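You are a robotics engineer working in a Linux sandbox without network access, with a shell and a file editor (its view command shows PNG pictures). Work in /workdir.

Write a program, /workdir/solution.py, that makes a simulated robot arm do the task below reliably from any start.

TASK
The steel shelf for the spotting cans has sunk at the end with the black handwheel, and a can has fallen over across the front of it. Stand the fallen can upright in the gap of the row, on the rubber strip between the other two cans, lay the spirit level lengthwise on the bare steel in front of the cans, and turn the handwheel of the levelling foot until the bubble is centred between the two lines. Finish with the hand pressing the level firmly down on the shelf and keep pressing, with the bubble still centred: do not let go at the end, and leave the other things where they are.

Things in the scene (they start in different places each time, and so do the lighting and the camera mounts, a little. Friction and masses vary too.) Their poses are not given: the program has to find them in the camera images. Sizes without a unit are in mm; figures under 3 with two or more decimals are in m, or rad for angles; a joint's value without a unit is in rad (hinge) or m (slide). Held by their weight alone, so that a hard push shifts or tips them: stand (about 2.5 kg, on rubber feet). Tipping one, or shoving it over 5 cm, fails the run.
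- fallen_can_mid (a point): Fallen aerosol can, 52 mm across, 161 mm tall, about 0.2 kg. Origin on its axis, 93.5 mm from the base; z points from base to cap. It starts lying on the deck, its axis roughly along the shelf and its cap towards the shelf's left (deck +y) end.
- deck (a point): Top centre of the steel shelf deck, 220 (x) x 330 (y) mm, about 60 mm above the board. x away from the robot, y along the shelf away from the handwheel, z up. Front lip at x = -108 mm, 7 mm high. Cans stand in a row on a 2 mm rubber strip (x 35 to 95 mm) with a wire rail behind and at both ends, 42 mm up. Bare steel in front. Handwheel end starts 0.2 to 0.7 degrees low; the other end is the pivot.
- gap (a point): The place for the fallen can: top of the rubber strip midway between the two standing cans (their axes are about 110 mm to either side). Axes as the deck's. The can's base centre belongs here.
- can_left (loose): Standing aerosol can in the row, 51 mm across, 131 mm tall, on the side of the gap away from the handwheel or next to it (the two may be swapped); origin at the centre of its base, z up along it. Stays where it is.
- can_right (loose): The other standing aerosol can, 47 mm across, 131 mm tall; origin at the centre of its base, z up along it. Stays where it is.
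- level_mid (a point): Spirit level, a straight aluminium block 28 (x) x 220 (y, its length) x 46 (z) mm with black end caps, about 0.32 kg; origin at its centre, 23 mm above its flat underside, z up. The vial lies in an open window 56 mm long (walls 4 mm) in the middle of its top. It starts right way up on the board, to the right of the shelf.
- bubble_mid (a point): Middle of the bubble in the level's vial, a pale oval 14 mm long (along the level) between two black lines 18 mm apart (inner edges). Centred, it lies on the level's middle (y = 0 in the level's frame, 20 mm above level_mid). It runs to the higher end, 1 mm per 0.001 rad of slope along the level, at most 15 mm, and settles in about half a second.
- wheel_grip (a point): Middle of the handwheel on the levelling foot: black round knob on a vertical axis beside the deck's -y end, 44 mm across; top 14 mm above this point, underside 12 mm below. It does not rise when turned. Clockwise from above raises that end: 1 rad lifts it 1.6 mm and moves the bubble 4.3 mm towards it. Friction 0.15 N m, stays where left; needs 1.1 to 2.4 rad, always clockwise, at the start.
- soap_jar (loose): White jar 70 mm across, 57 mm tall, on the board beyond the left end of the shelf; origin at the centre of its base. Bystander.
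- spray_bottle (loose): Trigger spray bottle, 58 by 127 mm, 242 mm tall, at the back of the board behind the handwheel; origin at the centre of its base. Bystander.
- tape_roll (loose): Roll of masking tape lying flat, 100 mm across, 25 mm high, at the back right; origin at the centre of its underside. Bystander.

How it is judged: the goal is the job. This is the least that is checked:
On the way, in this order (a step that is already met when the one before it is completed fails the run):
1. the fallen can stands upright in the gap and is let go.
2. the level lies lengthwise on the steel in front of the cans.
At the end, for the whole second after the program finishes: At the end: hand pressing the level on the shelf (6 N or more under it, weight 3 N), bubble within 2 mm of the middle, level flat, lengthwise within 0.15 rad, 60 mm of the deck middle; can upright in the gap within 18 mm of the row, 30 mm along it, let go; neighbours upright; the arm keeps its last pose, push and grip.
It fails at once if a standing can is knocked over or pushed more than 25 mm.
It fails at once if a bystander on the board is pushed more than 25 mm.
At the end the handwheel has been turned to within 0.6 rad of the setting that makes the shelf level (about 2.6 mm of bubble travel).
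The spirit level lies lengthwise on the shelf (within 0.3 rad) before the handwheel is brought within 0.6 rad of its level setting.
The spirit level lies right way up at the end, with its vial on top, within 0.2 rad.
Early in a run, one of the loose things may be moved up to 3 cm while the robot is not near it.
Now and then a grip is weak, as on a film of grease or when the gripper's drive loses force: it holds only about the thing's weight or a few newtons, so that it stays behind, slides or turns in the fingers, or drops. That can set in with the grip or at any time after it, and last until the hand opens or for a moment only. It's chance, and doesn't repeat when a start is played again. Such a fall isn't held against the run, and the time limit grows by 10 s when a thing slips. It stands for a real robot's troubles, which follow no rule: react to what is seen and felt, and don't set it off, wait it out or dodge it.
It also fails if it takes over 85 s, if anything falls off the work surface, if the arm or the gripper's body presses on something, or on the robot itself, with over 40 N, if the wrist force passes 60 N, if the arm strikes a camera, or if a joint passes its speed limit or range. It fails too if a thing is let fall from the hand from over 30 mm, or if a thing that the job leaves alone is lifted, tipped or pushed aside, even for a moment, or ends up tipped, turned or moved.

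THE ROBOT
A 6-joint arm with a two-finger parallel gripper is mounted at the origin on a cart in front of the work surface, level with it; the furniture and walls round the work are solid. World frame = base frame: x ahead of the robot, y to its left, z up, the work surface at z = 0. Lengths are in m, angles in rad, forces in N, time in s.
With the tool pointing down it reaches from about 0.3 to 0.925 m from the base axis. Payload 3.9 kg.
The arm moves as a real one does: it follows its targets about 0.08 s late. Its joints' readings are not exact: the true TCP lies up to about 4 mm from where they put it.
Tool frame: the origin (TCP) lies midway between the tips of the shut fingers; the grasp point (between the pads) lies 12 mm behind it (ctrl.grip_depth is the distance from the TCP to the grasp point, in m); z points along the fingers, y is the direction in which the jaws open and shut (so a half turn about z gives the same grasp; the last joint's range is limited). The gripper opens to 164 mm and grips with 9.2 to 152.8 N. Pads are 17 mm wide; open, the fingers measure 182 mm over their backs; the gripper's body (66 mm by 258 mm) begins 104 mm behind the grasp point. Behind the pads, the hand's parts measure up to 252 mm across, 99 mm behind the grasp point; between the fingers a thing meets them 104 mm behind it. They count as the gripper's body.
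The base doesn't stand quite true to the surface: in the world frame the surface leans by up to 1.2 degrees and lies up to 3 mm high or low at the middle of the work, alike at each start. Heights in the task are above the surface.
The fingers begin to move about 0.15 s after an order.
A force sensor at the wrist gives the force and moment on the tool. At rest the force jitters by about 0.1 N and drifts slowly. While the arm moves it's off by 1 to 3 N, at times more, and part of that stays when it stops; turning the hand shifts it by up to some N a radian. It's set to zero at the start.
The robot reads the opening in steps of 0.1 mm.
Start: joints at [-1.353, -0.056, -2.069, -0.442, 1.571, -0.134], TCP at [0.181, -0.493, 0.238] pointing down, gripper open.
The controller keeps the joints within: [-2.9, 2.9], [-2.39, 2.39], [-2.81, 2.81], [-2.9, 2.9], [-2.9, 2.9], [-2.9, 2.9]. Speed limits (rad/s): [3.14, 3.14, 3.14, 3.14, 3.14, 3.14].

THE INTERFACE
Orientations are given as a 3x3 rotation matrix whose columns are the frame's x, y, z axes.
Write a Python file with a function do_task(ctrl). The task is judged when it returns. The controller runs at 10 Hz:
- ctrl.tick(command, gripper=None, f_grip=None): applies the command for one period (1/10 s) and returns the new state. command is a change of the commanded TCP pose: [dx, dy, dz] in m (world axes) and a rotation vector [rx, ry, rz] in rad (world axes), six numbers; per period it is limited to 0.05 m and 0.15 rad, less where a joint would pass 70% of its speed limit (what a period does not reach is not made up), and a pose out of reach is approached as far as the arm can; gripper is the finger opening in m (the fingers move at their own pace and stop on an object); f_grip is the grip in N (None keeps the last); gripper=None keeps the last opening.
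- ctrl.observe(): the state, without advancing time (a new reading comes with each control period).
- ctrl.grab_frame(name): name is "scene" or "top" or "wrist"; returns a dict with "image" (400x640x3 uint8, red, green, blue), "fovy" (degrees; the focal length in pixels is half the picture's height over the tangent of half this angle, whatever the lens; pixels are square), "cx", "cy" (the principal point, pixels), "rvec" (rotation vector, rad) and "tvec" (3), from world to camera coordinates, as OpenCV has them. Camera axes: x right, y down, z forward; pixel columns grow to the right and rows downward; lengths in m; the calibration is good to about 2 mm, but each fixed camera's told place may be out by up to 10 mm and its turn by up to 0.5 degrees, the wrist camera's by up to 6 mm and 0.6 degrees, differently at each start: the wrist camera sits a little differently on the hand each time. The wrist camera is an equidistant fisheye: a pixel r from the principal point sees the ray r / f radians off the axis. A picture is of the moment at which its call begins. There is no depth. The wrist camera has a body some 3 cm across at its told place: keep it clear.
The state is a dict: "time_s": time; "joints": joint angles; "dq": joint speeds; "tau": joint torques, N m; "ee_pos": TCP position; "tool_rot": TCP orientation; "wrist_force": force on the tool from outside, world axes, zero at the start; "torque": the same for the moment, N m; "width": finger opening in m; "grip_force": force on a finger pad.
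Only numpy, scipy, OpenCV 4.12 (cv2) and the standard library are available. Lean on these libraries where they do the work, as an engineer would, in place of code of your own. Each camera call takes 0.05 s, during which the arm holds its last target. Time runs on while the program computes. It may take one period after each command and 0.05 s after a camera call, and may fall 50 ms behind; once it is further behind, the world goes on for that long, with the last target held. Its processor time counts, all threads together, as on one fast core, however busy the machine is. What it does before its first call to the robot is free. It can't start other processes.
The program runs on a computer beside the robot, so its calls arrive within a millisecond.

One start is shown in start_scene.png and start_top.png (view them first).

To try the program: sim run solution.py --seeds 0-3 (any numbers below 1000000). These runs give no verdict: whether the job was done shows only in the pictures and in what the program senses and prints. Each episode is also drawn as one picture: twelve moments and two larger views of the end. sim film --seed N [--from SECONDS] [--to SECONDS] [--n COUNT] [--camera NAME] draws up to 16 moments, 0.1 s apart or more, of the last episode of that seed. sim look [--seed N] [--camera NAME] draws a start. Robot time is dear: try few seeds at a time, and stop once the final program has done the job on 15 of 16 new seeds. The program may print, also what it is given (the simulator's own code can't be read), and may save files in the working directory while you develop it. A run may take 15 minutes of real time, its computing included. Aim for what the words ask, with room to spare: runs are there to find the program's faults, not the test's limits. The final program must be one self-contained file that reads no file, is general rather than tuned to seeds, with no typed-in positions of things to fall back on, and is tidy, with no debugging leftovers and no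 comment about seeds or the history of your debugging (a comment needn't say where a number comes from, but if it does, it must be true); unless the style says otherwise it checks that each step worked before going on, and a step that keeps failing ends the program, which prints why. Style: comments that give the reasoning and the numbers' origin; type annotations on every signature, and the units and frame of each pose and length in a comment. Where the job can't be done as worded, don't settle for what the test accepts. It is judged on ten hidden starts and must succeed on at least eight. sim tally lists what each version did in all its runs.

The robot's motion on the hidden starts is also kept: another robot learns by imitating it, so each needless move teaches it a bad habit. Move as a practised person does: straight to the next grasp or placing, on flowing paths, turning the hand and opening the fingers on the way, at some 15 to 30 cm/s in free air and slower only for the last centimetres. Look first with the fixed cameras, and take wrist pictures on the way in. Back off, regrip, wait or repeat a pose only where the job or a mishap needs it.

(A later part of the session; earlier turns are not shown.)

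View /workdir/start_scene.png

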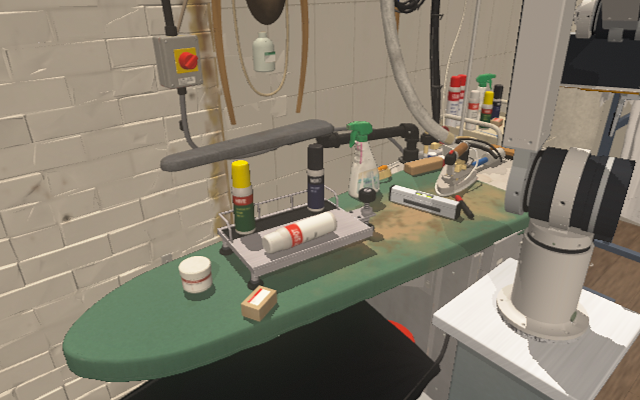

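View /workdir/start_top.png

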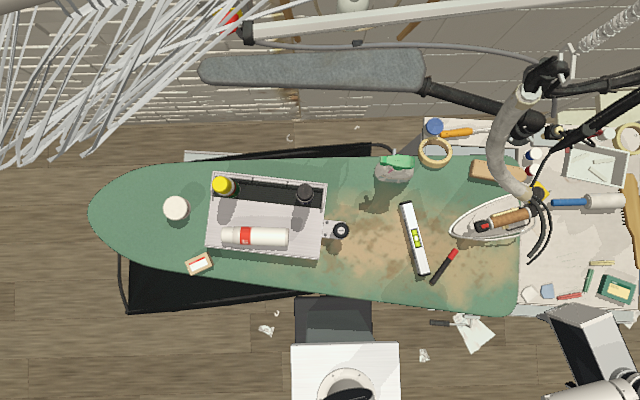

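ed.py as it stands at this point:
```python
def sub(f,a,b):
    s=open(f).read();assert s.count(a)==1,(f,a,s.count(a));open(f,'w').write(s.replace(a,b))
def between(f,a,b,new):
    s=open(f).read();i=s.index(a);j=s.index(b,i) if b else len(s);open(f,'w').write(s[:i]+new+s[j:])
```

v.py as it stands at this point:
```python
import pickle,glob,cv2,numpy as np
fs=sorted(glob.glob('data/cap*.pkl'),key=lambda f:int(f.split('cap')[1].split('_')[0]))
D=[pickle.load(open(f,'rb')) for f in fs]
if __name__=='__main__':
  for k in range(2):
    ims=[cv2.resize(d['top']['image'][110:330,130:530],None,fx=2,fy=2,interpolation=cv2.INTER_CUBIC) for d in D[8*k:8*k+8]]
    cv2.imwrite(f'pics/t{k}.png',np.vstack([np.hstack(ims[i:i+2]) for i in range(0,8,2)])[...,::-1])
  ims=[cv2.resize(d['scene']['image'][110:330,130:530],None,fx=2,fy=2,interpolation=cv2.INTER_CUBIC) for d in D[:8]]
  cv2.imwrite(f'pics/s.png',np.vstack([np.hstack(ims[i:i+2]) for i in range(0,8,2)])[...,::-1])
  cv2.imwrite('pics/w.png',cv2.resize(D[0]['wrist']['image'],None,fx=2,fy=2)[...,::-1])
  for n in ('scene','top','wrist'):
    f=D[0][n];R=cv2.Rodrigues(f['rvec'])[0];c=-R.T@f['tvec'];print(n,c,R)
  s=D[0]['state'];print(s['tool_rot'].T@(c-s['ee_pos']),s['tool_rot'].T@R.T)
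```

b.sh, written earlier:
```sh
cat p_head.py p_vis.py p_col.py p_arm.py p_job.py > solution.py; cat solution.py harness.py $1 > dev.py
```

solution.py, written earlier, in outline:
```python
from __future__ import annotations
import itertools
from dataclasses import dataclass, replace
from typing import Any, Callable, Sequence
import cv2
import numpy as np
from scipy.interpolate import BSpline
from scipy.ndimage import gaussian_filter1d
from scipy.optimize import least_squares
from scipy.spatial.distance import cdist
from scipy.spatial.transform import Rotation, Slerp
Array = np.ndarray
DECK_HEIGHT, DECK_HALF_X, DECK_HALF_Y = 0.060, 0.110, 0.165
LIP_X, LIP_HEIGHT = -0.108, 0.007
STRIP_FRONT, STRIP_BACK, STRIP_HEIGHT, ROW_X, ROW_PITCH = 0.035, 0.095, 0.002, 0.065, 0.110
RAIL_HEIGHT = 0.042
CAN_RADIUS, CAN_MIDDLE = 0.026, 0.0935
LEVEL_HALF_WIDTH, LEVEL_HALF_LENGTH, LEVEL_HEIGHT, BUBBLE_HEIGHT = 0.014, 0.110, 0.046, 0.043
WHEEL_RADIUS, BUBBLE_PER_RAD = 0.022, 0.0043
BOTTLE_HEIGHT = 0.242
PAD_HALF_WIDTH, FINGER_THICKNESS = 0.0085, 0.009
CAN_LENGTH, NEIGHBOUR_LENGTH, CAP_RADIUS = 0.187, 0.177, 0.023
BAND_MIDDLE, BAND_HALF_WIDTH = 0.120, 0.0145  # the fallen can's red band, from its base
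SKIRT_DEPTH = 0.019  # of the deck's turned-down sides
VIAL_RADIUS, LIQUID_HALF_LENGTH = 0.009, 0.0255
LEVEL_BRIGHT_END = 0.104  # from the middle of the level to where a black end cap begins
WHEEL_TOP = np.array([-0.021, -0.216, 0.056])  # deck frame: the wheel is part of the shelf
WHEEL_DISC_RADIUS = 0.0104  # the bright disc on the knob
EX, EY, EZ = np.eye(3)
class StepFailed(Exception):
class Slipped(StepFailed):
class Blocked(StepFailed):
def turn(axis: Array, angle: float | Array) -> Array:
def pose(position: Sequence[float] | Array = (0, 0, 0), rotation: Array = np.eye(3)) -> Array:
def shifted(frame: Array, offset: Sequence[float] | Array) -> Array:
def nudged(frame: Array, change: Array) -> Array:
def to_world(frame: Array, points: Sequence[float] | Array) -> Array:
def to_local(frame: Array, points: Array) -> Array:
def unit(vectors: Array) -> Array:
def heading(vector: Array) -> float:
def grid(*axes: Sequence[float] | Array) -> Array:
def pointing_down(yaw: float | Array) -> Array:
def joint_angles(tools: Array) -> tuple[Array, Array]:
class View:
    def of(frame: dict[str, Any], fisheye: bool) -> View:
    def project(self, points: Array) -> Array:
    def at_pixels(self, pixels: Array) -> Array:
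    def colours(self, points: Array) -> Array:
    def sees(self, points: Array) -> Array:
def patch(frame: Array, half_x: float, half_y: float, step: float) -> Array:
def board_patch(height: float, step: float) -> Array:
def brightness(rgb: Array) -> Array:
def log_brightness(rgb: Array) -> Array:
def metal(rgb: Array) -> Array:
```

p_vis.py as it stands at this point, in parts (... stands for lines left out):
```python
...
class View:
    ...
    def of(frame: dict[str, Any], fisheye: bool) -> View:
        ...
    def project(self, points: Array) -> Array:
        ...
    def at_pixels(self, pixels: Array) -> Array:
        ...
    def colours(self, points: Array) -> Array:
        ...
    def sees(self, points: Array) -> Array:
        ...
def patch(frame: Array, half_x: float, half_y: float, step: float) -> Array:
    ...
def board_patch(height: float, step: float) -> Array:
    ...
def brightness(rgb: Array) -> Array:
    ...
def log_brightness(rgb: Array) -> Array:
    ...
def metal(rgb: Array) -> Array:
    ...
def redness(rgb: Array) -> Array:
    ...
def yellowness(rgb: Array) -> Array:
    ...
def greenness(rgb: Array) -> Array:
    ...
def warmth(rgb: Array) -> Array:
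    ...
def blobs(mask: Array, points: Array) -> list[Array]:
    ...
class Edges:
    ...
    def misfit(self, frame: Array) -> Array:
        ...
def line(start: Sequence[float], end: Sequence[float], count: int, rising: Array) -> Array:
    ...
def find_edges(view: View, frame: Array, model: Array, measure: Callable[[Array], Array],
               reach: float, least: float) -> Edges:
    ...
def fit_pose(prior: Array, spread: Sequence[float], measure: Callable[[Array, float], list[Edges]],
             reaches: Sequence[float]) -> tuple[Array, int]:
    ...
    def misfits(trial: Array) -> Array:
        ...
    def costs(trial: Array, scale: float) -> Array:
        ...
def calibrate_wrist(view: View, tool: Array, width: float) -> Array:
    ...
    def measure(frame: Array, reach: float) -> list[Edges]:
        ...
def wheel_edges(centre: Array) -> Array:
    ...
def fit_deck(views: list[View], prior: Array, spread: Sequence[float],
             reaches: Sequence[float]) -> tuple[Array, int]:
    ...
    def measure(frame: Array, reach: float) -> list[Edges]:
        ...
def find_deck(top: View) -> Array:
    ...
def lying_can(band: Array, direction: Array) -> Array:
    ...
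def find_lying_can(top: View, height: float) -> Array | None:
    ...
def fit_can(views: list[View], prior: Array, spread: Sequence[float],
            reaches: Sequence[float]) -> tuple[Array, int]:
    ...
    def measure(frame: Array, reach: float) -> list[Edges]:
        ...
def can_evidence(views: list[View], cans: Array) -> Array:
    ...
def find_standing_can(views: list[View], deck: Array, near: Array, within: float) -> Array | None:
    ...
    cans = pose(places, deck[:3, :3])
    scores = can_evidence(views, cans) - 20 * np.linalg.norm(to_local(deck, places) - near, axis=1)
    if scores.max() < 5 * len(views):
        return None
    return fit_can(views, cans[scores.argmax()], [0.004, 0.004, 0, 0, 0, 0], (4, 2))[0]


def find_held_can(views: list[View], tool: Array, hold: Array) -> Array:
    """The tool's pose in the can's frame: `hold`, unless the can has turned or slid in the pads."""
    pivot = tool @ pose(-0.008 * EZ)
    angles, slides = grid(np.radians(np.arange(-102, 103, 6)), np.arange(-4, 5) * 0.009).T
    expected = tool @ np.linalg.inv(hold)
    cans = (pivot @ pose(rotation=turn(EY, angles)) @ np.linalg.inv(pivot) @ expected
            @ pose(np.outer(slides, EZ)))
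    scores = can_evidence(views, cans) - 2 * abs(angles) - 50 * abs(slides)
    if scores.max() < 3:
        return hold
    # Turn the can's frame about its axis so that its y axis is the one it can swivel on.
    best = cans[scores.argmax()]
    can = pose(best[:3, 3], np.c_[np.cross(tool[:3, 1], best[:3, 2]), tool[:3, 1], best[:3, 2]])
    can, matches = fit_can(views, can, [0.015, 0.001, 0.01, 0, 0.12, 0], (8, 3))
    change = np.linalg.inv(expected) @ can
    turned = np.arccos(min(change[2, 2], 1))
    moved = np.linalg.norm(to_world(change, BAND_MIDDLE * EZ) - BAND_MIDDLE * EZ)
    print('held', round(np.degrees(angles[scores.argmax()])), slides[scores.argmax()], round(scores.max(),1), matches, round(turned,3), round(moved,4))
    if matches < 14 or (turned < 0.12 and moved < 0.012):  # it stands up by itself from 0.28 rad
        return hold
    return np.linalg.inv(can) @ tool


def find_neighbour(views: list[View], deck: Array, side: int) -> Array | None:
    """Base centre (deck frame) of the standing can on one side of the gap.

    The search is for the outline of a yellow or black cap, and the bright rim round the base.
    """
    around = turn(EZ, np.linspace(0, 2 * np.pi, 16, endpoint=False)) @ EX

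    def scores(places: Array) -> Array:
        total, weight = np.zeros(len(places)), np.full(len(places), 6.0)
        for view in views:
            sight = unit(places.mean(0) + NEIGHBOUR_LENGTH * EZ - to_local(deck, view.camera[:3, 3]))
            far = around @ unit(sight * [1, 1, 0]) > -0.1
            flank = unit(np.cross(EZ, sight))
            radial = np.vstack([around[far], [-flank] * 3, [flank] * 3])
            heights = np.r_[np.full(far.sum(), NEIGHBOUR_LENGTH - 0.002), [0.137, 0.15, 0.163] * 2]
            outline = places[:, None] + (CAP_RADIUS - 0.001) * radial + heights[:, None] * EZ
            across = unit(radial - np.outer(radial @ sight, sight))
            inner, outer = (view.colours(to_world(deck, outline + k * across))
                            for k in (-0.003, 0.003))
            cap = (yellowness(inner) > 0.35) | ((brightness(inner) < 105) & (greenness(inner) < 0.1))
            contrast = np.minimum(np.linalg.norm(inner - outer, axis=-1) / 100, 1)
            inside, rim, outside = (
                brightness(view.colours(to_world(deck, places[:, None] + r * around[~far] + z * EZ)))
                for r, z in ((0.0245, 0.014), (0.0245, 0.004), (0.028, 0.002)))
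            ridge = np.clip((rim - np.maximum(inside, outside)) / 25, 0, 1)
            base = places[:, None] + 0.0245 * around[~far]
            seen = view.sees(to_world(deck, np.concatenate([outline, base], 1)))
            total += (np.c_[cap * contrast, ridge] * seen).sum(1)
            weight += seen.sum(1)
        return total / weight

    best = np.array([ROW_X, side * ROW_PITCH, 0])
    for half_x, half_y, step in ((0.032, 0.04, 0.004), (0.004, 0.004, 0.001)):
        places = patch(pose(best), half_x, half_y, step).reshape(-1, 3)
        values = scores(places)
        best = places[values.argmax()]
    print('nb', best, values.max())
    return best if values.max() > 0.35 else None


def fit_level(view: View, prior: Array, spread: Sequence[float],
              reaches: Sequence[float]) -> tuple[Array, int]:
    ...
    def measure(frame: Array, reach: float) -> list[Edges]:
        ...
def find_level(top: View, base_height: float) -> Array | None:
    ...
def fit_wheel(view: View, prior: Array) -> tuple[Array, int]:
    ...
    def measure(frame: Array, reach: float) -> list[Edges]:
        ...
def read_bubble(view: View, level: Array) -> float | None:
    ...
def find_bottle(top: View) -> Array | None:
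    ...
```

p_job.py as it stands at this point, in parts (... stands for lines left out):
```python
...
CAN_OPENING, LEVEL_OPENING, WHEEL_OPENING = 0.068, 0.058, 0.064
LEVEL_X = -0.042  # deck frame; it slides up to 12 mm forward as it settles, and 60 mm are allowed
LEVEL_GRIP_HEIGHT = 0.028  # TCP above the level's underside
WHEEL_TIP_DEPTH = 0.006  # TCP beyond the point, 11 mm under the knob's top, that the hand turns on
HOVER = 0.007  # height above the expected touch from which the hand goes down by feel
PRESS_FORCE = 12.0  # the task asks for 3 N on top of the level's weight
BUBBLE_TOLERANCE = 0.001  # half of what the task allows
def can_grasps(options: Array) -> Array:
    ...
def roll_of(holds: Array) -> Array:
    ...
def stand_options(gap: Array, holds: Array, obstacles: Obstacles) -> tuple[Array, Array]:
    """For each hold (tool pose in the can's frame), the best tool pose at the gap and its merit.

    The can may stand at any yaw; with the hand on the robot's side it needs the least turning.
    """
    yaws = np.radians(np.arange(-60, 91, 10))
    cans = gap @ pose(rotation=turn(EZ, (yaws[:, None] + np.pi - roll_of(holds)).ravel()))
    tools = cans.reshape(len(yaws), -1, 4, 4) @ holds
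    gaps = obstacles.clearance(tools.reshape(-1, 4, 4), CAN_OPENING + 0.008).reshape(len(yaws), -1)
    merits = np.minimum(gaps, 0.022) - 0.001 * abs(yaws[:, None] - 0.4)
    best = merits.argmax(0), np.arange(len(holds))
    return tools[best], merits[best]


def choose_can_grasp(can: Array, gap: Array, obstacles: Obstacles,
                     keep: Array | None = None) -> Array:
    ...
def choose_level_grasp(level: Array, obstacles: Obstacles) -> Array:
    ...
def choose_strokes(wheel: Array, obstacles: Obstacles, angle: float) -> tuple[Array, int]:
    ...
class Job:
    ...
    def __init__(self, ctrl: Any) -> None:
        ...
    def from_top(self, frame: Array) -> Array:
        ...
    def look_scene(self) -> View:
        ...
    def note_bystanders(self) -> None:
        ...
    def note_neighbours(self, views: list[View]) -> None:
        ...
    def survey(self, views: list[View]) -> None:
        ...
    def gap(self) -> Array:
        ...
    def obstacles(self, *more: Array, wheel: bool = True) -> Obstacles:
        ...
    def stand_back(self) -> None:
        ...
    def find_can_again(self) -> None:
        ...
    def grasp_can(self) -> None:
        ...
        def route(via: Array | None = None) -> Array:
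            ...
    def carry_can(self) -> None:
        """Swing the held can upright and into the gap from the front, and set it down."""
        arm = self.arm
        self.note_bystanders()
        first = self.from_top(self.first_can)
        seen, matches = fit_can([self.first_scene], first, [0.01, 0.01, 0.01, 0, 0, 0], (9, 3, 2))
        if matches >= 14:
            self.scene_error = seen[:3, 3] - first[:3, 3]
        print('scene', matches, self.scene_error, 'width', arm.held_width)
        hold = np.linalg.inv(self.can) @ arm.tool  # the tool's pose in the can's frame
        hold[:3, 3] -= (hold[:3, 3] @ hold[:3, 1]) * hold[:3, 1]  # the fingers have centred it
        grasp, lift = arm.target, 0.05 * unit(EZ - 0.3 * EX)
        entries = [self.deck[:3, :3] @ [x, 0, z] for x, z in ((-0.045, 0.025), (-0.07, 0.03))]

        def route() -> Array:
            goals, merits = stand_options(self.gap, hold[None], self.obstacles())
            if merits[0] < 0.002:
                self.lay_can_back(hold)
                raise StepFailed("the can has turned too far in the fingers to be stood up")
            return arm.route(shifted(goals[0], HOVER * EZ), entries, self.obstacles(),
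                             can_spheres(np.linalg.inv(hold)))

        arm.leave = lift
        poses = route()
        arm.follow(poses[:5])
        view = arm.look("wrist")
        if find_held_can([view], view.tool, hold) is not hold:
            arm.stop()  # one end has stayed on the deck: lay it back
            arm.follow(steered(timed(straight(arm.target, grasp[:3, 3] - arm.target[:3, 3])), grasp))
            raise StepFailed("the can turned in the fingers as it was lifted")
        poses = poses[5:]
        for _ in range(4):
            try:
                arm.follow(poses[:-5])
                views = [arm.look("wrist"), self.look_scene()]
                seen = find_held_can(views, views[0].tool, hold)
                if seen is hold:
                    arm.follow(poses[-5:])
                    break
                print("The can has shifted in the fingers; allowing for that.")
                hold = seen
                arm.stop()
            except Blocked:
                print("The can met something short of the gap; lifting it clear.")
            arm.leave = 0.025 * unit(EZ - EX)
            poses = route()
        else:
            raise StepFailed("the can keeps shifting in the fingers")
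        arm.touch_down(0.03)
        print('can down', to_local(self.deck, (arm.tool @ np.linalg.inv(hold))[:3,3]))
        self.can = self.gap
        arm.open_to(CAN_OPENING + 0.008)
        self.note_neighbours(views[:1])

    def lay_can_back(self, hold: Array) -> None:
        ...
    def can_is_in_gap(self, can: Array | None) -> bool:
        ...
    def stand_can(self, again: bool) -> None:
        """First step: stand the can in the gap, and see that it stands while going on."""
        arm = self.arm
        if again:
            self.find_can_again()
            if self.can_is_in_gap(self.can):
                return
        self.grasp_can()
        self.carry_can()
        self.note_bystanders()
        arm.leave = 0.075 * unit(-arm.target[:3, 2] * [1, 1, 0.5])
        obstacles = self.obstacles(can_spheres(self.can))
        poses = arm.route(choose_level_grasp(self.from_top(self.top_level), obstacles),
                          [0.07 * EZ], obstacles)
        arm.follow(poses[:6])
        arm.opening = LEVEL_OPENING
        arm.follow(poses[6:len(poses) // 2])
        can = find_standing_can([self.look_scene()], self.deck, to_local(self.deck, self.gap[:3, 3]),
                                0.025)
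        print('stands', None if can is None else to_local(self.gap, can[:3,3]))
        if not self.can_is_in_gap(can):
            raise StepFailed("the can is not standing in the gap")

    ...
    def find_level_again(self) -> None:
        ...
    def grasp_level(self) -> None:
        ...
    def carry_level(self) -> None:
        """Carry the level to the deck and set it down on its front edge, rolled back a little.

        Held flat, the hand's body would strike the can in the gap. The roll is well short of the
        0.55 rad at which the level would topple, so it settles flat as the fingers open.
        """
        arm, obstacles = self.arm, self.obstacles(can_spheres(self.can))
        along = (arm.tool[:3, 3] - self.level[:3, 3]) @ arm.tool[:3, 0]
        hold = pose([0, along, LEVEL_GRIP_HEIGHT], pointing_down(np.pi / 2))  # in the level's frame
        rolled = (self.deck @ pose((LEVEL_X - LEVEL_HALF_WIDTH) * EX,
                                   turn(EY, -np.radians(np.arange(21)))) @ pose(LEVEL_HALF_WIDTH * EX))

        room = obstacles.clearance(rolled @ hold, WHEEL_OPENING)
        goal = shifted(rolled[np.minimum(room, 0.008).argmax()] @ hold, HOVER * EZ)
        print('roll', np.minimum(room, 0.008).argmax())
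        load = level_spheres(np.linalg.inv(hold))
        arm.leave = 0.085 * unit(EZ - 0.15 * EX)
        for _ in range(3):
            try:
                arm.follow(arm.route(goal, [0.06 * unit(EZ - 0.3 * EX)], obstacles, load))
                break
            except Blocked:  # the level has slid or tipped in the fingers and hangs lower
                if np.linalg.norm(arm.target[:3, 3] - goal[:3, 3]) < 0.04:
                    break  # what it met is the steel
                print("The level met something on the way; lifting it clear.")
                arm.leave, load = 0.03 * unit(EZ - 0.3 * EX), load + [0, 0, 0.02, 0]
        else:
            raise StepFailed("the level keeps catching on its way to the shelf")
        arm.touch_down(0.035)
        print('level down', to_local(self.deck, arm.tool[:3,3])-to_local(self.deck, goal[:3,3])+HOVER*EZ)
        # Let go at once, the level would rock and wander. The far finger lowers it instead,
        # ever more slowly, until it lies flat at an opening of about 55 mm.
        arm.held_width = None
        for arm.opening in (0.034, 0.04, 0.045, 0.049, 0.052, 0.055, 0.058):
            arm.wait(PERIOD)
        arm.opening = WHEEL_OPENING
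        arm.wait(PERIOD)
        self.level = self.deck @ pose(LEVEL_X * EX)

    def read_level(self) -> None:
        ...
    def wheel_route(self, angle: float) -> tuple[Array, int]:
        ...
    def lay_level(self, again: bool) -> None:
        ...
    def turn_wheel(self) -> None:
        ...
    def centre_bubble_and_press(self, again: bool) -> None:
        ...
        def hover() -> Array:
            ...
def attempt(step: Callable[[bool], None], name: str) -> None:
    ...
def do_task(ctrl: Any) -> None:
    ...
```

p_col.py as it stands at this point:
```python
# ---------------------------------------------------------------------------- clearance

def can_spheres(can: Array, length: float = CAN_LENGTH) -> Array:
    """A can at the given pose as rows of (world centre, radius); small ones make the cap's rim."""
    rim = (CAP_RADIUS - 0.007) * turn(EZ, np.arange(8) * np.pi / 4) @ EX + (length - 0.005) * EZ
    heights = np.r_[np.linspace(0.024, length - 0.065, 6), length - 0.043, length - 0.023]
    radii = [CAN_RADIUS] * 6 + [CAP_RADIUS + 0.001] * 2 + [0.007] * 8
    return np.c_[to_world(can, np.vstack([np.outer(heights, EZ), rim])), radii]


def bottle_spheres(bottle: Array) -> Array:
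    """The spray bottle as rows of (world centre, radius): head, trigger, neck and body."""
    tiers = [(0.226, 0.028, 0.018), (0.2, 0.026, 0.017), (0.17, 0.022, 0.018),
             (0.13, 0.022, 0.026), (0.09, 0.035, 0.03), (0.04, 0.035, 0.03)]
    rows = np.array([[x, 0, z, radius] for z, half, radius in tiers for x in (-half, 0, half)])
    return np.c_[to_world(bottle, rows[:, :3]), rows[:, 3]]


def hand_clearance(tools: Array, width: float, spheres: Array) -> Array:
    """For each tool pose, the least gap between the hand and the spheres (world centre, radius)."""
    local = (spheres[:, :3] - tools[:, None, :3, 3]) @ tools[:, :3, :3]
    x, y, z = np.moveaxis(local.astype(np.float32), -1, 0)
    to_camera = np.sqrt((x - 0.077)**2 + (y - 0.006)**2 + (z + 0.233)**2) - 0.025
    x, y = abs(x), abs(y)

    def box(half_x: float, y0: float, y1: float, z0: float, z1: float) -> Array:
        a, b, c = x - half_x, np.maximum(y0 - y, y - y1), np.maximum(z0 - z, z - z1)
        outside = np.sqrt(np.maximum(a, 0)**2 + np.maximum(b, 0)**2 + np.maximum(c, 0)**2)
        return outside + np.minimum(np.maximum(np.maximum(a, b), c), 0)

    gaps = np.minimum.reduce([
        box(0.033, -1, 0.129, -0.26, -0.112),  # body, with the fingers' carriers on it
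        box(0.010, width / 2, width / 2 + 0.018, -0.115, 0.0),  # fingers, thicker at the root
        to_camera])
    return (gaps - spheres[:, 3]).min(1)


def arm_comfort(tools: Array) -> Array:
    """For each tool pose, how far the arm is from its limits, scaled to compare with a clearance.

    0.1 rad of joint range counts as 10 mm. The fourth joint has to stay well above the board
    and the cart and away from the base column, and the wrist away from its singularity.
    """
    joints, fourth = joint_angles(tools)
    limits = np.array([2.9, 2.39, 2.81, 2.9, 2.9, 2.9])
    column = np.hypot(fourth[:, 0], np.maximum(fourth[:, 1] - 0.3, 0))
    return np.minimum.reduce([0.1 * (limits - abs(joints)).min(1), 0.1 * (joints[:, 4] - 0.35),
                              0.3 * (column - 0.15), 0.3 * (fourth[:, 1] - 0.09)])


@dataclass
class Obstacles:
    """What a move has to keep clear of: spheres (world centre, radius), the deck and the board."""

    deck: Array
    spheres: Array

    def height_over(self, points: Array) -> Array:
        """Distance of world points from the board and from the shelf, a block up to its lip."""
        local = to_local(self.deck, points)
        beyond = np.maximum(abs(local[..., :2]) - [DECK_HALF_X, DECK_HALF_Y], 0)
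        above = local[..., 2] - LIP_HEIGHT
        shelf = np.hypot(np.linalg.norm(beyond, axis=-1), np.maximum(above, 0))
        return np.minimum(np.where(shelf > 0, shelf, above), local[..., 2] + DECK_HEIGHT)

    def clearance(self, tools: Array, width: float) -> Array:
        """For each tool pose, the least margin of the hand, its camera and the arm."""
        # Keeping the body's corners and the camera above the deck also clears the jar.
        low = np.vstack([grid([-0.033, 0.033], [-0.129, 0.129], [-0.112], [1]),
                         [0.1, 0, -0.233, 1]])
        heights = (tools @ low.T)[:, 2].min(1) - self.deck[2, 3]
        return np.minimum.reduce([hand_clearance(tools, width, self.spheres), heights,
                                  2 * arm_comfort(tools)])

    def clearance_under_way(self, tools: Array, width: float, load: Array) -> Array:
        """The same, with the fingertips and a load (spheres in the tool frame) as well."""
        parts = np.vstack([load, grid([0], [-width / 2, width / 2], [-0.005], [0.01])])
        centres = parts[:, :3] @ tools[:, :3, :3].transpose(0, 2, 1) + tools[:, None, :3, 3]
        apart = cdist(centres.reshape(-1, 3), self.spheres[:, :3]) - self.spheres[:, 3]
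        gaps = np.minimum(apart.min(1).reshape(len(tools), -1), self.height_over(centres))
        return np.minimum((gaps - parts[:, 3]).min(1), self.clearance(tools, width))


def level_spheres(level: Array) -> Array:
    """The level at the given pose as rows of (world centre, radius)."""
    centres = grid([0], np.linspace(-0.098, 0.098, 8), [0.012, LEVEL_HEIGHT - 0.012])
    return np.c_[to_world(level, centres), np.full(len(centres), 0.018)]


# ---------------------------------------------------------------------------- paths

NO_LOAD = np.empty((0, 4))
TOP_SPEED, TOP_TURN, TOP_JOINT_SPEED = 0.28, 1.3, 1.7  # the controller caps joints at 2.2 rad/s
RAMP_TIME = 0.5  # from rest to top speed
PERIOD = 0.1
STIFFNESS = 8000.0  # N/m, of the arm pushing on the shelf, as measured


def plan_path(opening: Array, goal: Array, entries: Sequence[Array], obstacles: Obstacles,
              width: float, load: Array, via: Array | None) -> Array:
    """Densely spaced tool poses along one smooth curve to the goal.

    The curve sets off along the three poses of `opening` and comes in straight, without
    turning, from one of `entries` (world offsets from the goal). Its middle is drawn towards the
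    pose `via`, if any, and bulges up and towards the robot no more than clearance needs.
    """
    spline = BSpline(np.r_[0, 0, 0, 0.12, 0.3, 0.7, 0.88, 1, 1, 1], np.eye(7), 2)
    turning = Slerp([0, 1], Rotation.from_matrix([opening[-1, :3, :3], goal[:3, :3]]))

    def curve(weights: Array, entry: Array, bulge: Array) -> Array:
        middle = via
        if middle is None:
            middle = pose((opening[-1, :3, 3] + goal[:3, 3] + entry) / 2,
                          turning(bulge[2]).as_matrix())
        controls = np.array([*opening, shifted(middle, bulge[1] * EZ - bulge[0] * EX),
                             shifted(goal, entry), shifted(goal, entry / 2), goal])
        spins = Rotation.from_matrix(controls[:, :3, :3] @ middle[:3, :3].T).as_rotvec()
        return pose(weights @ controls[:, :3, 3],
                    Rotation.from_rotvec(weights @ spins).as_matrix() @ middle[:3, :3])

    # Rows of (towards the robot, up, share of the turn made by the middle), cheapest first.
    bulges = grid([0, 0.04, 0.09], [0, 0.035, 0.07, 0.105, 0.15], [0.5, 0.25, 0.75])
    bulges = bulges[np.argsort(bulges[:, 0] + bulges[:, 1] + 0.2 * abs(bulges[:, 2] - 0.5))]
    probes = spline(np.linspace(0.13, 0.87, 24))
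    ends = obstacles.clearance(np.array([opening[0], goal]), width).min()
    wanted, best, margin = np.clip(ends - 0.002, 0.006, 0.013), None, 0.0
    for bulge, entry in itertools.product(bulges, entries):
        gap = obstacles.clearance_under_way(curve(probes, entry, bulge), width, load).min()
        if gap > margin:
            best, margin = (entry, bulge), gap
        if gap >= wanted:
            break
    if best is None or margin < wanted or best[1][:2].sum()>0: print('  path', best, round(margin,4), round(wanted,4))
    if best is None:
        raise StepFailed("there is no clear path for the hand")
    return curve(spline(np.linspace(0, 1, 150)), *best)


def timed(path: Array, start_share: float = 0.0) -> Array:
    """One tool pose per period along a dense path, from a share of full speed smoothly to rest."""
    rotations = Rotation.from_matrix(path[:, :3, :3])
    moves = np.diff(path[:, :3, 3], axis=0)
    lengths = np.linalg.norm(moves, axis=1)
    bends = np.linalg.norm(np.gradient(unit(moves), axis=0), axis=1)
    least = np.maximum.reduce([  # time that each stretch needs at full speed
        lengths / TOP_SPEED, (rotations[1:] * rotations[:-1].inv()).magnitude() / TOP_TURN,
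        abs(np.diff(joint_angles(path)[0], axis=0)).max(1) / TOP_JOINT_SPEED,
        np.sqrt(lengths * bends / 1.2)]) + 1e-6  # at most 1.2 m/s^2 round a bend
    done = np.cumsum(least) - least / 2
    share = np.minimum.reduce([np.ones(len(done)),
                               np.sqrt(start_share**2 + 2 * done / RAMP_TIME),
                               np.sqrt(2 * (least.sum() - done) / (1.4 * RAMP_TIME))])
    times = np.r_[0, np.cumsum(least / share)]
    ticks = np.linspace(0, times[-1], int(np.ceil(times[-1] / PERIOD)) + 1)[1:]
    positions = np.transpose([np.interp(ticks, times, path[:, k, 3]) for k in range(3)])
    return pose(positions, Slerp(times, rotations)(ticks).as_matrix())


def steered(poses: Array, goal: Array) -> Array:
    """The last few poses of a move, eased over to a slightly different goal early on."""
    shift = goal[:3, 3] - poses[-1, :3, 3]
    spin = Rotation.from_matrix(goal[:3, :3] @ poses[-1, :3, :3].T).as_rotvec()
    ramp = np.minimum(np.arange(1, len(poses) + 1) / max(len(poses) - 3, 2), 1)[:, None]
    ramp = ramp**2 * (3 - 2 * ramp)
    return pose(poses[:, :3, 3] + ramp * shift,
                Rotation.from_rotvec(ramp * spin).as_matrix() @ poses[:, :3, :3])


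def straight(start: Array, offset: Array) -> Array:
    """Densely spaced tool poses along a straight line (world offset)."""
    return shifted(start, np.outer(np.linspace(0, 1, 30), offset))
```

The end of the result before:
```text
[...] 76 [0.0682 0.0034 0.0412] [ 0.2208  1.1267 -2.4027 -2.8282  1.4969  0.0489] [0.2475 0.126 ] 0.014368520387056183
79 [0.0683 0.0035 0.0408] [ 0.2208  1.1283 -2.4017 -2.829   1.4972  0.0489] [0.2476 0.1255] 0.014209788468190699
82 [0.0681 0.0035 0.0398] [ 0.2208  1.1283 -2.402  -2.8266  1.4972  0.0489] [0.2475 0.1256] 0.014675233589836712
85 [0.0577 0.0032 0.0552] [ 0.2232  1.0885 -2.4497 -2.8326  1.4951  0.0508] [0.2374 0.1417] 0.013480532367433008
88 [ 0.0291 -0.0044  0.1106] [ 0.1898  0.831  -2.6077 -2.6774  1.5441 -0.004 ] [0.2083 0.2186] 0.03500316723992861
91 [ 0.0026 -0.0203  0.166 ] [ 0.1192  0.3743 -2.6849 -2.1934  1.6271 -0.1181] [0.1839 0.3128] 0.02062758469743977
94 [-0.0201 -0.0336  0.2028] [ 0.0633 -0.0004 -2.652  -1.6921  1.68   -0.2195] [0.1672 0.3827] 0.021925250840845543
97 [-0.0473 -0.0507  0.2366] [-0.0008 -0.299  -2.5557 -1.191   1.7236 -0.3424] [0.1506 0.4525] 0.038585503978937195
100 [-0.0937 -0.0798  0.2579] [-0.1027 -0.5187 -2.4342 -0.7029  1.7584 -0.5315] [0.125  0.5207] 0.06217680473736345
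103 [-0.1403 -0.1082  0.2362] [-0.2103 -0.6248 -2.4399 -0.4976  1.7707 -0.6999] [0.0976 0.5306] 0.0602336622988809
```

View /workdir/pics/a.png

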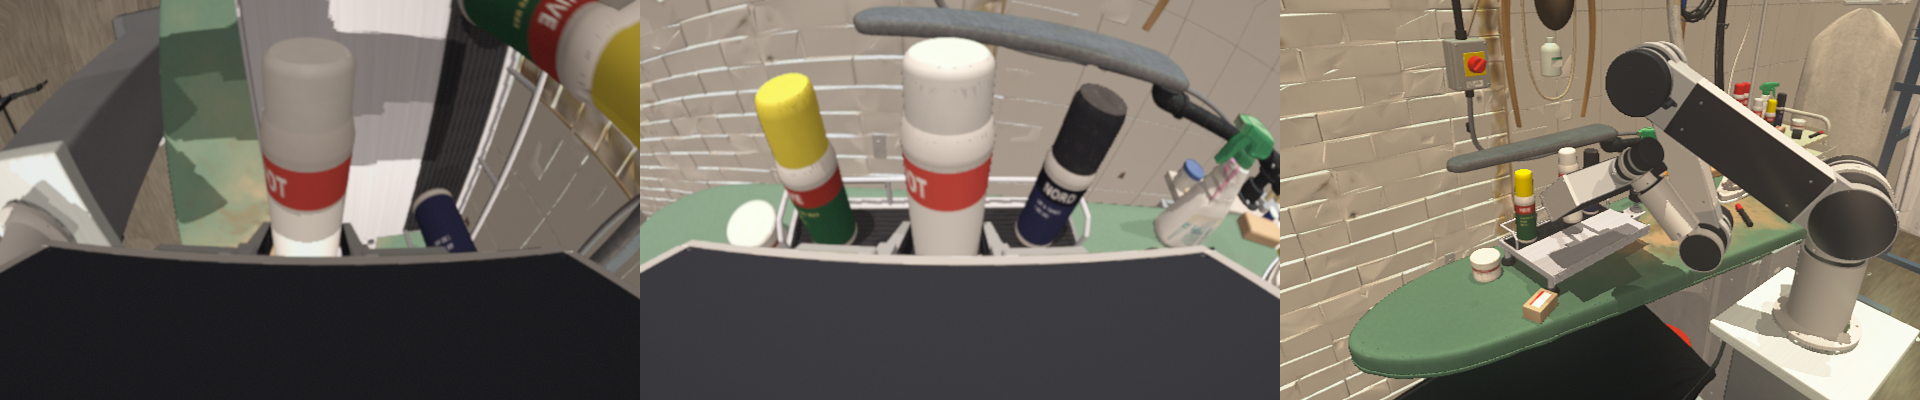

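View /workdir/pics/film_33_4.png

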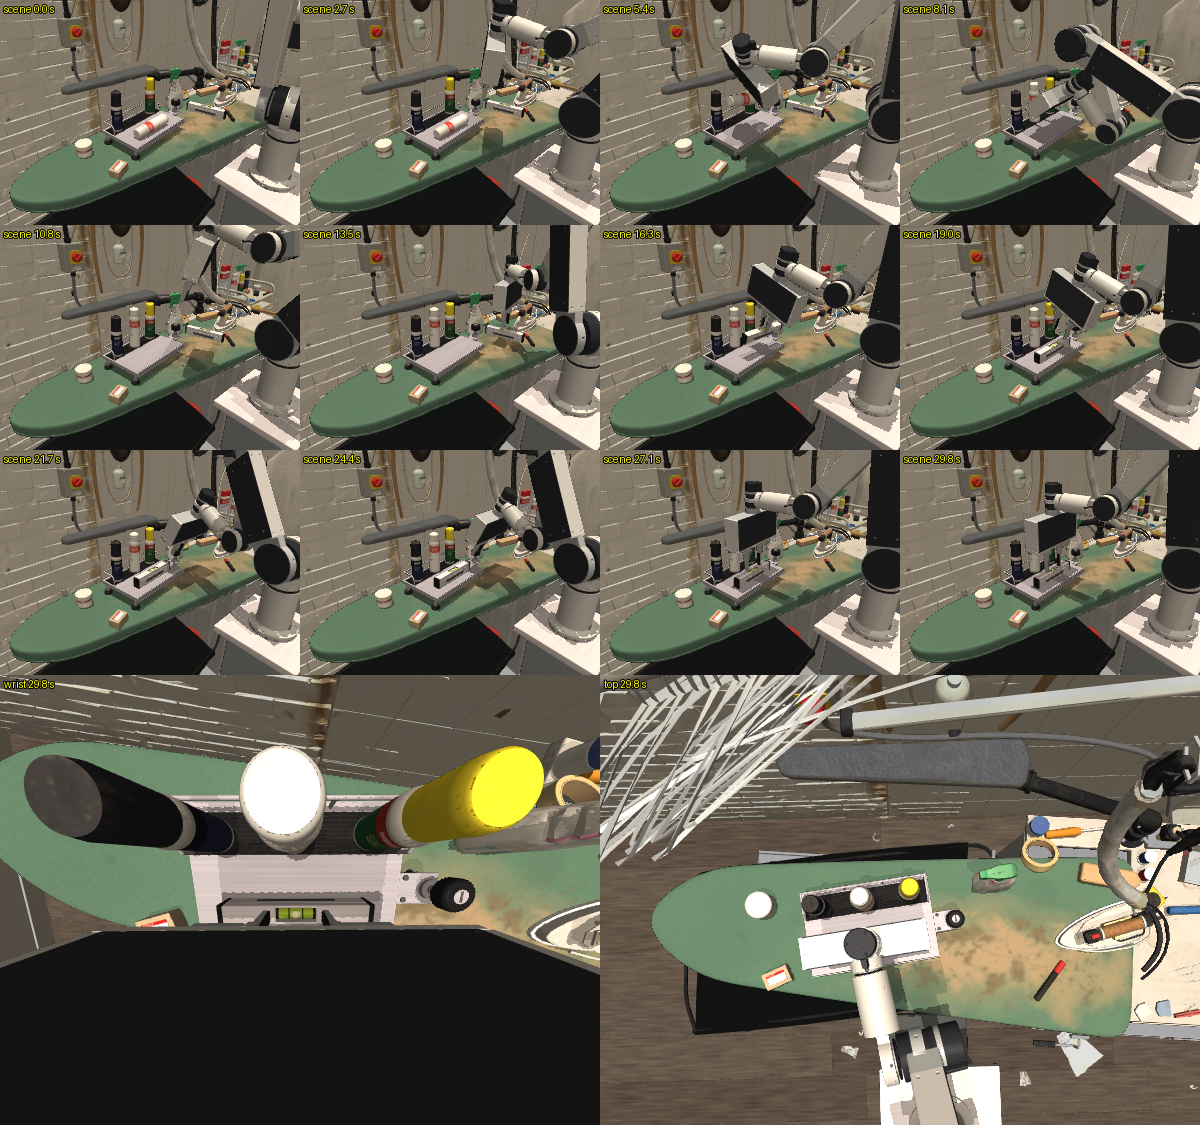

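```bash
cd /workdir; python3 - <<'E'
from ed import *
between('p_vis.py','def find_held_can','def find_neighbour','''def find_held_can(views: list[View], hold: Array) -> Array:
    """The tool's pose in the can's frame: `hold`, unless the can has turned or slid in the pads."""
    tool = views[0].tool
    expected, pivot = tool @ np.linalg.inv(hold), tool @ pose(-0.008 * EZ)
    angles, slides = grid(np.radians(np.arange(-102, 103, 6)), np.arange(-4, 5) * 0.009).T
    cans = (pivot @ pose(rotation=turn(EY, angles)) @ np.linalg.inv(pivot) @ expected
            @ pose(np.outer(slides, EZ)))
    scores = can_evidence(views, cans)
    best = (scores - 2 * abs(angles) - 50 * abs(slides)).argmax()
    print('held', round(np.degrees(angles[best])), slides[best], round(scores[best],1), round(scores[len(cans)//2],1))
    if scores[best] < 4:  # the band is hidden, as it is from the wrist in a grasp near the cap
        return hold
    # The expected pose is tried first, since one view can mistake a turn for a slide.
    for start in (expected, cans[best]):
        axis, swivel = start[:3, 2], tool[:3, 1]
        can, matches = fit_can(views, pose(start[:3, 3], np.c_[np.cross(swivel, axis), swivel, axis]),
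                               [0.01, 0.001, 0.008, 0, 0.08, 0], (8, 3))
        change = np.linalg.inv(expected) @ can
        moved = np.linalg.norm(to_world(change, BAND_MIDDLE * EZ) - BAND_MIDDLE * EZ)
        print('   fit', matches, round(np.arccos(min(change[2,2],1)),3), round(moved,4))
        # A can rights itself from a tilt of up to 0.28 rad, so half of that can be ignored.
        if matches >= 18 and change[2, 2] > np.cos(0.13) and moved < 0.012:
            return hold
    return np.linalg.inv(can) @ tool if matches >= 14 else hold


''')
sub('p_job.py','find_held_can([view], view.tool, hold)','find_held_can([arm.look("wrist")], hold)')
sub('p_job.py','''        view = arm.look("wrist")
        if find_held''','''        if find_held''')
sub('p_job.py','find_held_can(views, views[0].tool, hold)','find_held_can(views, hold)')
sub('p_col.py','''    limits = np.array([2.9, 2.39, 2.81, 2.9, 2.9, 2.9])
''','''    limits = np.array([2.9, 2.39, 2.81, 2.82, 2.9, 2.9])  # the fourth: the wrist nears the forearm
''')
sub('p_job.py','''    merits = np.minimum(gaps, 0.022)''','''    backed = tools.reshape(-1, 4, 4) @ pose(-0.05 * EZ)  # the arm is more folded on the way in
    gaps = np.minimum(gaps, 2 * arm_comfort(backed).reshape(gaps.shape))
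    merits = np.minimum(gaps, 0.022)''')
sub('p_job.py','''        entries = [self.deck[:3, :3] @ [x, 0, z] for x, z in ((-0.045, 0.025), (-0.07, 0.03))]
''','''        entries = [self.deck[:3, :3] @ [x, 0, z]
                   for x, z in ((-0.04, 0.03), (-0.07, 0.03), (-0.03, 0.045))]
''')
sub('p_job.py','arm.leave = 0.075 * unit(-arm.target[:3, 2] * [1, 1, 0.5])','arm.leave = -0.06 * arm.target[:3, 2]')
E
sh b.sh
cat > t5.py <<'E'
import pickle,io,contextlib,time,sys
from v import D
import solution as S
from solution import *
np.set_printoptions(precision=2,suppress=True,linewidth=200)
class Ctl:
    def __init__(s,d):s.s=dict(d['state']);s.d=d;s.T=[];s.t=time.process_time();s.lag=[];s.w=[]
    def observe(s):return dict(s.s)
    def grab_frame(s,n):return s.d[n]
    def tick(s,c,gripper,f_grip):
        s.lag.append(time.process_time()-s.t)
        s.s['ee_pos']=s.s['ee_pos']+c[:3];s.s['tool_rot']=Rotation.from_rotvec(c[3:]).as_matrix()@s.s['tool_rot'];s.s['width']=gripper or s.obj;s.T.append(pose(s.s['ee_pos'],s.s['tool_rot']));s.t=time.process_time();return dict(s.s)
co=Arm.close_on
def cl(s,w,g):s.ctrl.obj=w;co(s,w,g)
Arm.close_on=cl
def td(s,f):s.step(shifted(s.target,-HOVER*EZ));return s.force-12*EZ
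Arm.touch_down=td
W={}
S.calibrate_wrist=lambda v,t,w:np.linalg.inv(t)@v.camera
S.find_deck=lambda t:W['deck'];S.find_lying_can=lambda t,h:W['can'];S.find_level=lambda t,h:W['lev'];S.find_bottle=lambda t:W['bot']
S.fit_deck=S.fit_can=S.fit_level=lambda v,p,*a:(p,99);S.fit_wheel=lambda v,p:(p,99)
S.find_neighbour=lambda v,d,s:W['nb'][s<0];S.find_held_can=lambda v,h:h;S.find_standing_can=lambda v,d,n,w:d@pose(n)
S.read_bubble=lambda v,l:W['b'].pop(0) if W['b'] else 0.0
pp=S.plan_path;paths=[]
mv=float(sys.argv[2]) if len(sys.argv)>2 else 0
res=[]
for i in range(int(sys.argv[1])):
    rg=np.random.default_rng(i);U=rg.uniform
    deck=pose([U(.515,.58),U(.135,.225),.059],turn(EZ,U(-.155,.155)));h=U(-.11,.11);d=np.array([-np.sin(h),np.cos(h),0]);mid=np.array([U(-.078,-.05),U(-.025,.04),.023])
    W.update(deck=deck,can=deck@lying_can(mid+(BAND_MIDDLE-CAN_MIDDLE)*d,d),lev=pose([U(.45,.52),U(-.24,-.185),0],turn(EZ,1.57+U(-.3,.3))),bot=pose([U(.63,.66),U(-.16,-.125),0],turn(EZ,1.57+U(-.2,.2))),nb=[np.array([.061+U(-.003,.003),s*.111+U(-.007,.007),0]) for s in(1,-1)],b=[U(.0047,.0105)])
    a=U(0,6.28);sh=mv*np.array([np.cos(a),np.sin(a),0]);k=i%4
    if k<2:W['nb'][k]=W['nb'][k]+sh
    else:n=('bot','lev')[k-2];W[n]=shifted(W[n],sh)
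    c=Ctl(D[0]);o=io.StringIO()
    with contextlib.redirect_stdout(o):do_task(c)
    L=o.getvalue().split('\n');T=np.array(c.T);q,f=joint_angles(T)
    bad=[l for l in L if 'try 1' in l or 'Giving' in l]
    for l in L:
        if l.startswith('  path'):
            m,w=map(float,l.split()[-2:])
            if m<min(w,.008) or '0.15' in l:bad.append(l[7:].replace('array',''))
    st=[l.split()[2] for l in L if l.startswith('strokes')][-1:]
    res.append([len(T),abs(q[:,3]).max(),abs(q[:,2]).max(),abs(np.diff(q,axis=0)).max()*10,max(c.lag),int(st[0]) if st else 0,f[:,1].min()])
    if bad:print(i,deck[:2,3],[l for l in L if l.startswith('choice')][:1],bad)
res=np.array(res);print(res.mean(0),res.max(0),res.min(0),np.bincount(res[:,5].astype(int)))
E
python3 t5.py 80
```

```text
0 [0.56 0.16] ['choice [ 0.13  1.13 -0.17  0.01] [0.01]'] ['(([-0.07,  0.01,  0.03]), ([0.09, 0.15, 0.25])) 0.0124 0.0128', '(([0.  , 0.  , 0.07]), ([0.09, 0.15, 0.25])) 0.0097 0.0105']
1 [0.55 0.22] ['choice [ 0.04  0.79 -0.24  0.01] [0.01]'] ['(([-0.02,  0.  ,  0.06]), ([0.09, 0.15, 0.25])) 0.0055 0.0065']
7 [0.56 0.22] ['choice [ 0.13  1.13 -0.09  0.01] [0.01]'] ['(([0.  , 0.  , 0.07]), ([0.09, 0.15, 0.25])) 0.0097 0.0105']
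9 [0.57 0.16] ['choice [ 0.13  1.13 -0.09  0.01] [0.02]'] ['(([0.  , 0.  , 0.07]), ([0.09, 0.15, 0.25])) 0.0097 0.0105']
11 [0.52 0.18] ['choice [ 0.13  1.13 -0.09  0.01] [0.01]'] ['(([0.  , 0.  , 0.07]), ([0.09, 0.15, 0.75])) 0.0097 0.0105']
13 [0.57 0.21] ['choice [ 0.13  1.13 -0.09  0.01] [0.02]'] ['(([0.  , 0.  , 0.07]), ([0.09, 0.15, 0.25])) 0.0097 0.0105']
17 [0.57 0.15] ['choice [ 0.04  0.61 -0.09  0.01] [0.01]'] ['Standing the can, try 1: the can has turned too far in the fingers to be stood up.', 'Giving up: standing the can keeps failing.']
19 [0.54 0.22] ['choice [ 0.13  0.96 -0.35  0.01] [0.01]'] ['(([0.  , 0.  , 0.07]), ([0.04, 0.15, 0.5 ])) 0.0105 0.0103']
21 [0.57 0.19] ['choice [ 0.13  1.13 -0.17  0.01] [0.02]'] ['(([0.  , 0.  , 0.07]), ([0.09, 0.15, 0.25])) 0.0097 0.0105']
30 [0.53 0.17] ['choice [ 0.13  1.13 -0.09  0.01] [0.02]'] ['(([0.  , 0.  , 0.07]), ([0.09, 0.15, 0.25])) 0.0097 0.0105']
32 [0.53 0.19] ['choice [ 0.13  1.13 -0.17  0.01] [0.02]'] ['Laying the level, try 1: there is no clear path for the hand.', 'Giving up: laying the level keeps failing.', '(([-0.04,  0.  ,  0.03]), ([0.  , 0.15, 0.5 ])) 0.0132 0.013', '(([0.  , 0.  , 0.07]), ([0.09, 0.15, 0.25])) 0.0097 0.0105', 'None 0.0 0.0065', 'None 0.0 0.0065', 'None 0.0 0.0065', 'None 0.0 0.0065']
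34 [0.52 0.21] ['choice [ 0.13  1.13 -0.09  0.01] [0.02]'] ['(([0.  , 0.  , 0.07]), ([0.09, 0.15, 0.25])) 0.0093 0.0105']
37 [0.56 0.19] ['choice [ 0.04  0.52 -0.09  0.01] [0.01]'] ['(([0.  , 0.  , 0.07]), ([0.  , 0.15, 0.75])) 0.0112 0.013']
38 [0.55 0.16] ['choice [ 0.04  0.7  -0.3   0.01] [0.02]'] ['(([-0.02,  0.  ,  0.06]), ([0.09, 0.15, 0.25])) 0.0015 0.0065']
40 [0.56 0.2 ] ['choice [ 0.13  1.13 -0.17  0.01] [0.02]'] ['(([0.  , 0.  , 0.07]), ([0.09, 0.15, 0.25])) 0.0097 0.0105']
45 [0.55 0.18] ['choice [ 0.13  1.13 -0.09  0.01] [0.02]'] ['(([0.  , 0.  , 0.07]), ([0.09, 0.15, 0.25])) 0.0097 0.0105']
48 [0.54 0.19] ['choice [ 0.13  1.05 -0.17  0.01] [0.02]'] ['(([0.  , 0.  , 0.07]), ([0.  , 0.15, 0.5 ])) 0.0109 0.0104', '(([-0.02,  0.  ,  0.06]), ([0.09, 0.15, 0.75])) 0.0043 0.0065']
49 [0.54 0.19] ['choice [ 0.07  0.61 -0.3   0.01] [0.02]'] ['Laying the level, try 1: there is no clear path for the hand.', 'Giving up: laying the level keeps failing.', 'None 0.0 0.0065', 'None 0.0 0.0065', 'None 0.0 0.0065', 'None 0.0 0.0065']
52 [0.56 0.19] ['choice [ 0.13  1.13 -0.17  0.01] [0.02]'] ['(([0.  , 0.  , 0.07]), ([0.09, 0.15, 0.25])) 0.0097 0.0105']
53 [0.52 0.2 ] ['choice [ 0.13  1.05 -0.09  0.01] [0.02]'] ['(([0.  , 0.  , 0.07]), ([0.  , 0.15, 0.5 ])) 0.0105 0.0104']
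60 [0.54 0.14] ['choice [ 0.13  0.87 -0.35  0.01] [0.01]'] ['Laying the level, try 1: there is no clear path for the hand.', 'Giving up: laying the level keeps failing.', '(([0.  , 0.  , 0.07]), ([0.04, 0.15, 0.5 ])) 0.0134 0.0102', 'None 0.0 0.0065', 'None 0.0 0.0065', 'None 0.0 0.0065', 'None 0.0 0.0065']
62 [0.55 0.2 ] ['choice [ 0.13  1.13 -0.09  0.01] [0.02]'] ['(([0.  , 0.  , 0.07]), ([0.09, 0.15, 0.25])) 0.0097 0.0105']
64 [0.58 0.18] ['choice [ 0.06  0.61 -0.3   0.01] [0.02]'] ['Laying the level, try 1: there is no clear path for the hand.', 'Giving up: laying the level keeps failing.', 'None 0.0 0.0065', 'None 0.0 0.0065', 'None 0.0 0.0065', 'None 0.0 0.0065']
65 [0.52 0.18] ['choice [ 0.07  0.52 -0.35  0.01] [0.01]'] ['(([0.  , 0.  , 0.07]), ([0.04, 0.15, 0.75])) 0.0131 0.01']
66 [0.58 0.2 ] ['choice [ 0.13  1.13 -0.09  0.01] [0.02]'] ['(([0.  , 0.  , 0.07]), ([0.09, 0.15, 0.25])) 0.0097 0.0105']
68 [0.55 0.21] ['choice [ 0.13  1.13 -0.17  0.01] [0.01]'] ['(([0.  , 0.  , 0.07]), ([0.09, 0.15, 0.25])) 0.0097 0.0105']
69 [0.55 0.18] ['choice [ 0.13  1.13 -0.09  0.01] [0.02]'] ['(([0.  , 0.  , 0.07]), ([0.09, 0.15, 0.25])) 0.0097 0.0105']
73 [0.55 0.16] ['choice [ 0.06  0.61 -0.09  0.01] [0.01]'] ['(([-0.02,  0.  ,  0.06]), ([0.09, 0.15, 0.25])) 0.0054 0.0065']
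75 [0.53 0.15] ['choice [ 0.13  1.13 -0.17  0.01] [0.02]'] ['Laying the level, try 1: there is no clear path for the hand.', 'Giving up: laying the level keeps failing.', '(([0.  , 0.  , 0.07]), ([0.09, 0.15, 0.25])) 0.0097 0.0103', 'None 0.0 0.0065', 'None 0.0 0.0065', 'None 0.0 0.0065', 'None 0.0 0.0065']
79 [0.57 0.14] ['choice [ 0.1   0.44 -0.09  0.01] [0.]'] ['Standing the can, try 1: the can has turned too far in the fingers to be stood up.', 'Giving up: standing the can keeps failing.']
[219.05   2.4    2.67   1.66   0.03   1.43   0.18] [257.     2.78   2.76   1.7    0.11   4.     0.33] [192.     1.43   2.52   1.53   0.02   0.     0.1 ] [ 7 34 38  0  1]
/workdir/solution.py:1452: RuntimeWarning: invalid value encountered in arccos
  print('strokes', angle, strokes, heading(grip[:,0]), np.degrees(np.arccos(-grip[2,2])))
```

```bash
cd /workdir; python3 - <<'E'
from ed import *
sub('p_col.py','if gap > margin:','if gap > margin + 0.001 or gap >= wanted:  # a longer way must be worth it')
sub('p_col.py','2.81, 2.82,','2.81, 2.84,')
sub('p_job.py','        arm.leave = -0.06 * arm.target[:3, 2]\n','''        back = -arm.target[:3, 2]  # along the fingers, but not so steeply that they stay by the can
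        arm.leave = 0.07 * unit(np.r_[back[:2], min(back[2], 0.85 * np.hypot(*back[:2]))])
''')
sub('p_job.py','if merits[0] < 0.002:','if merits[0] < -0.002:')
sub('p_job.py','arm.leave = 0.085 * unit(EZ - 0.15 * EX)','arm.leave = 0.09 * unit(EZ - 0.4 * EX)  # up, and away from the spray bottle')
sub('p_job.py',"np.degrees(np.arccos(-grip[2,2]))","round(grip[2,2],2)")
E
sh b.sh;python3 t5.py 120
```

```text
30 [0.53 0.17] ['choice [ 0.13  1.13 -0.09  0.01] [0.02]'] ['(([0.  , 0.  , 0.07]), ([0.  , 0.15, 0.5 ])) 0.0106 0.0105']
32 [0.53 0.19] ['choice [ 0.13  1.13 -0.17  0.01] [0.02]'] ['(([-0.04,  0.  ,  0.03]), ([0.  , 0.15, 0.5 ])) 0.0132 0.013']
53 [0.52 0.2 ] ['choice [ 0.13  1.05 -0.09  0.01] [0.02]'] ['(([0.  , 0.  , 0.07]), ([0.04, 0.15, 0.5 ])) 0.0123 0.0104']
60 [0.54 0.14] ['choice [ 0.13  0.87 -0.35  0.01] [0.01]'] ['Laying the level, try 1: there is no clear path for the hand.', 'Giving up: laying the level keeps failing.', 'None 0.0 0.0065', 'None 0.0 0.0065', 'None 0.0 0.0065', 'None 0.0 0.0065']
75 [0.53 0.15] ['choice [ 0.13  1.13 -0.17  0.01] [0.02]'] ['(([-0.02,  0.  ,  0.06]), ([0.  , 0.07, 0.5 ])) 0.0013 0.0065']
79 [0.57 0.14] ['choice [ 0.1   0.44 -0.09  0.01] [0.]'] ['(([0.  , 0.  , 0.07]), ([0. , 0. , 0.5])) 0.0025 0.006']
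[218.13   2.46   2.68   1.65   0.02   1.59   0.18] [258.     2.83   2.76   1.7    0.09   4.     0.31] [194.     1.71   2.56   1.44   0.02   0.     0.1 ] [ 1 51 65  2  1]
```

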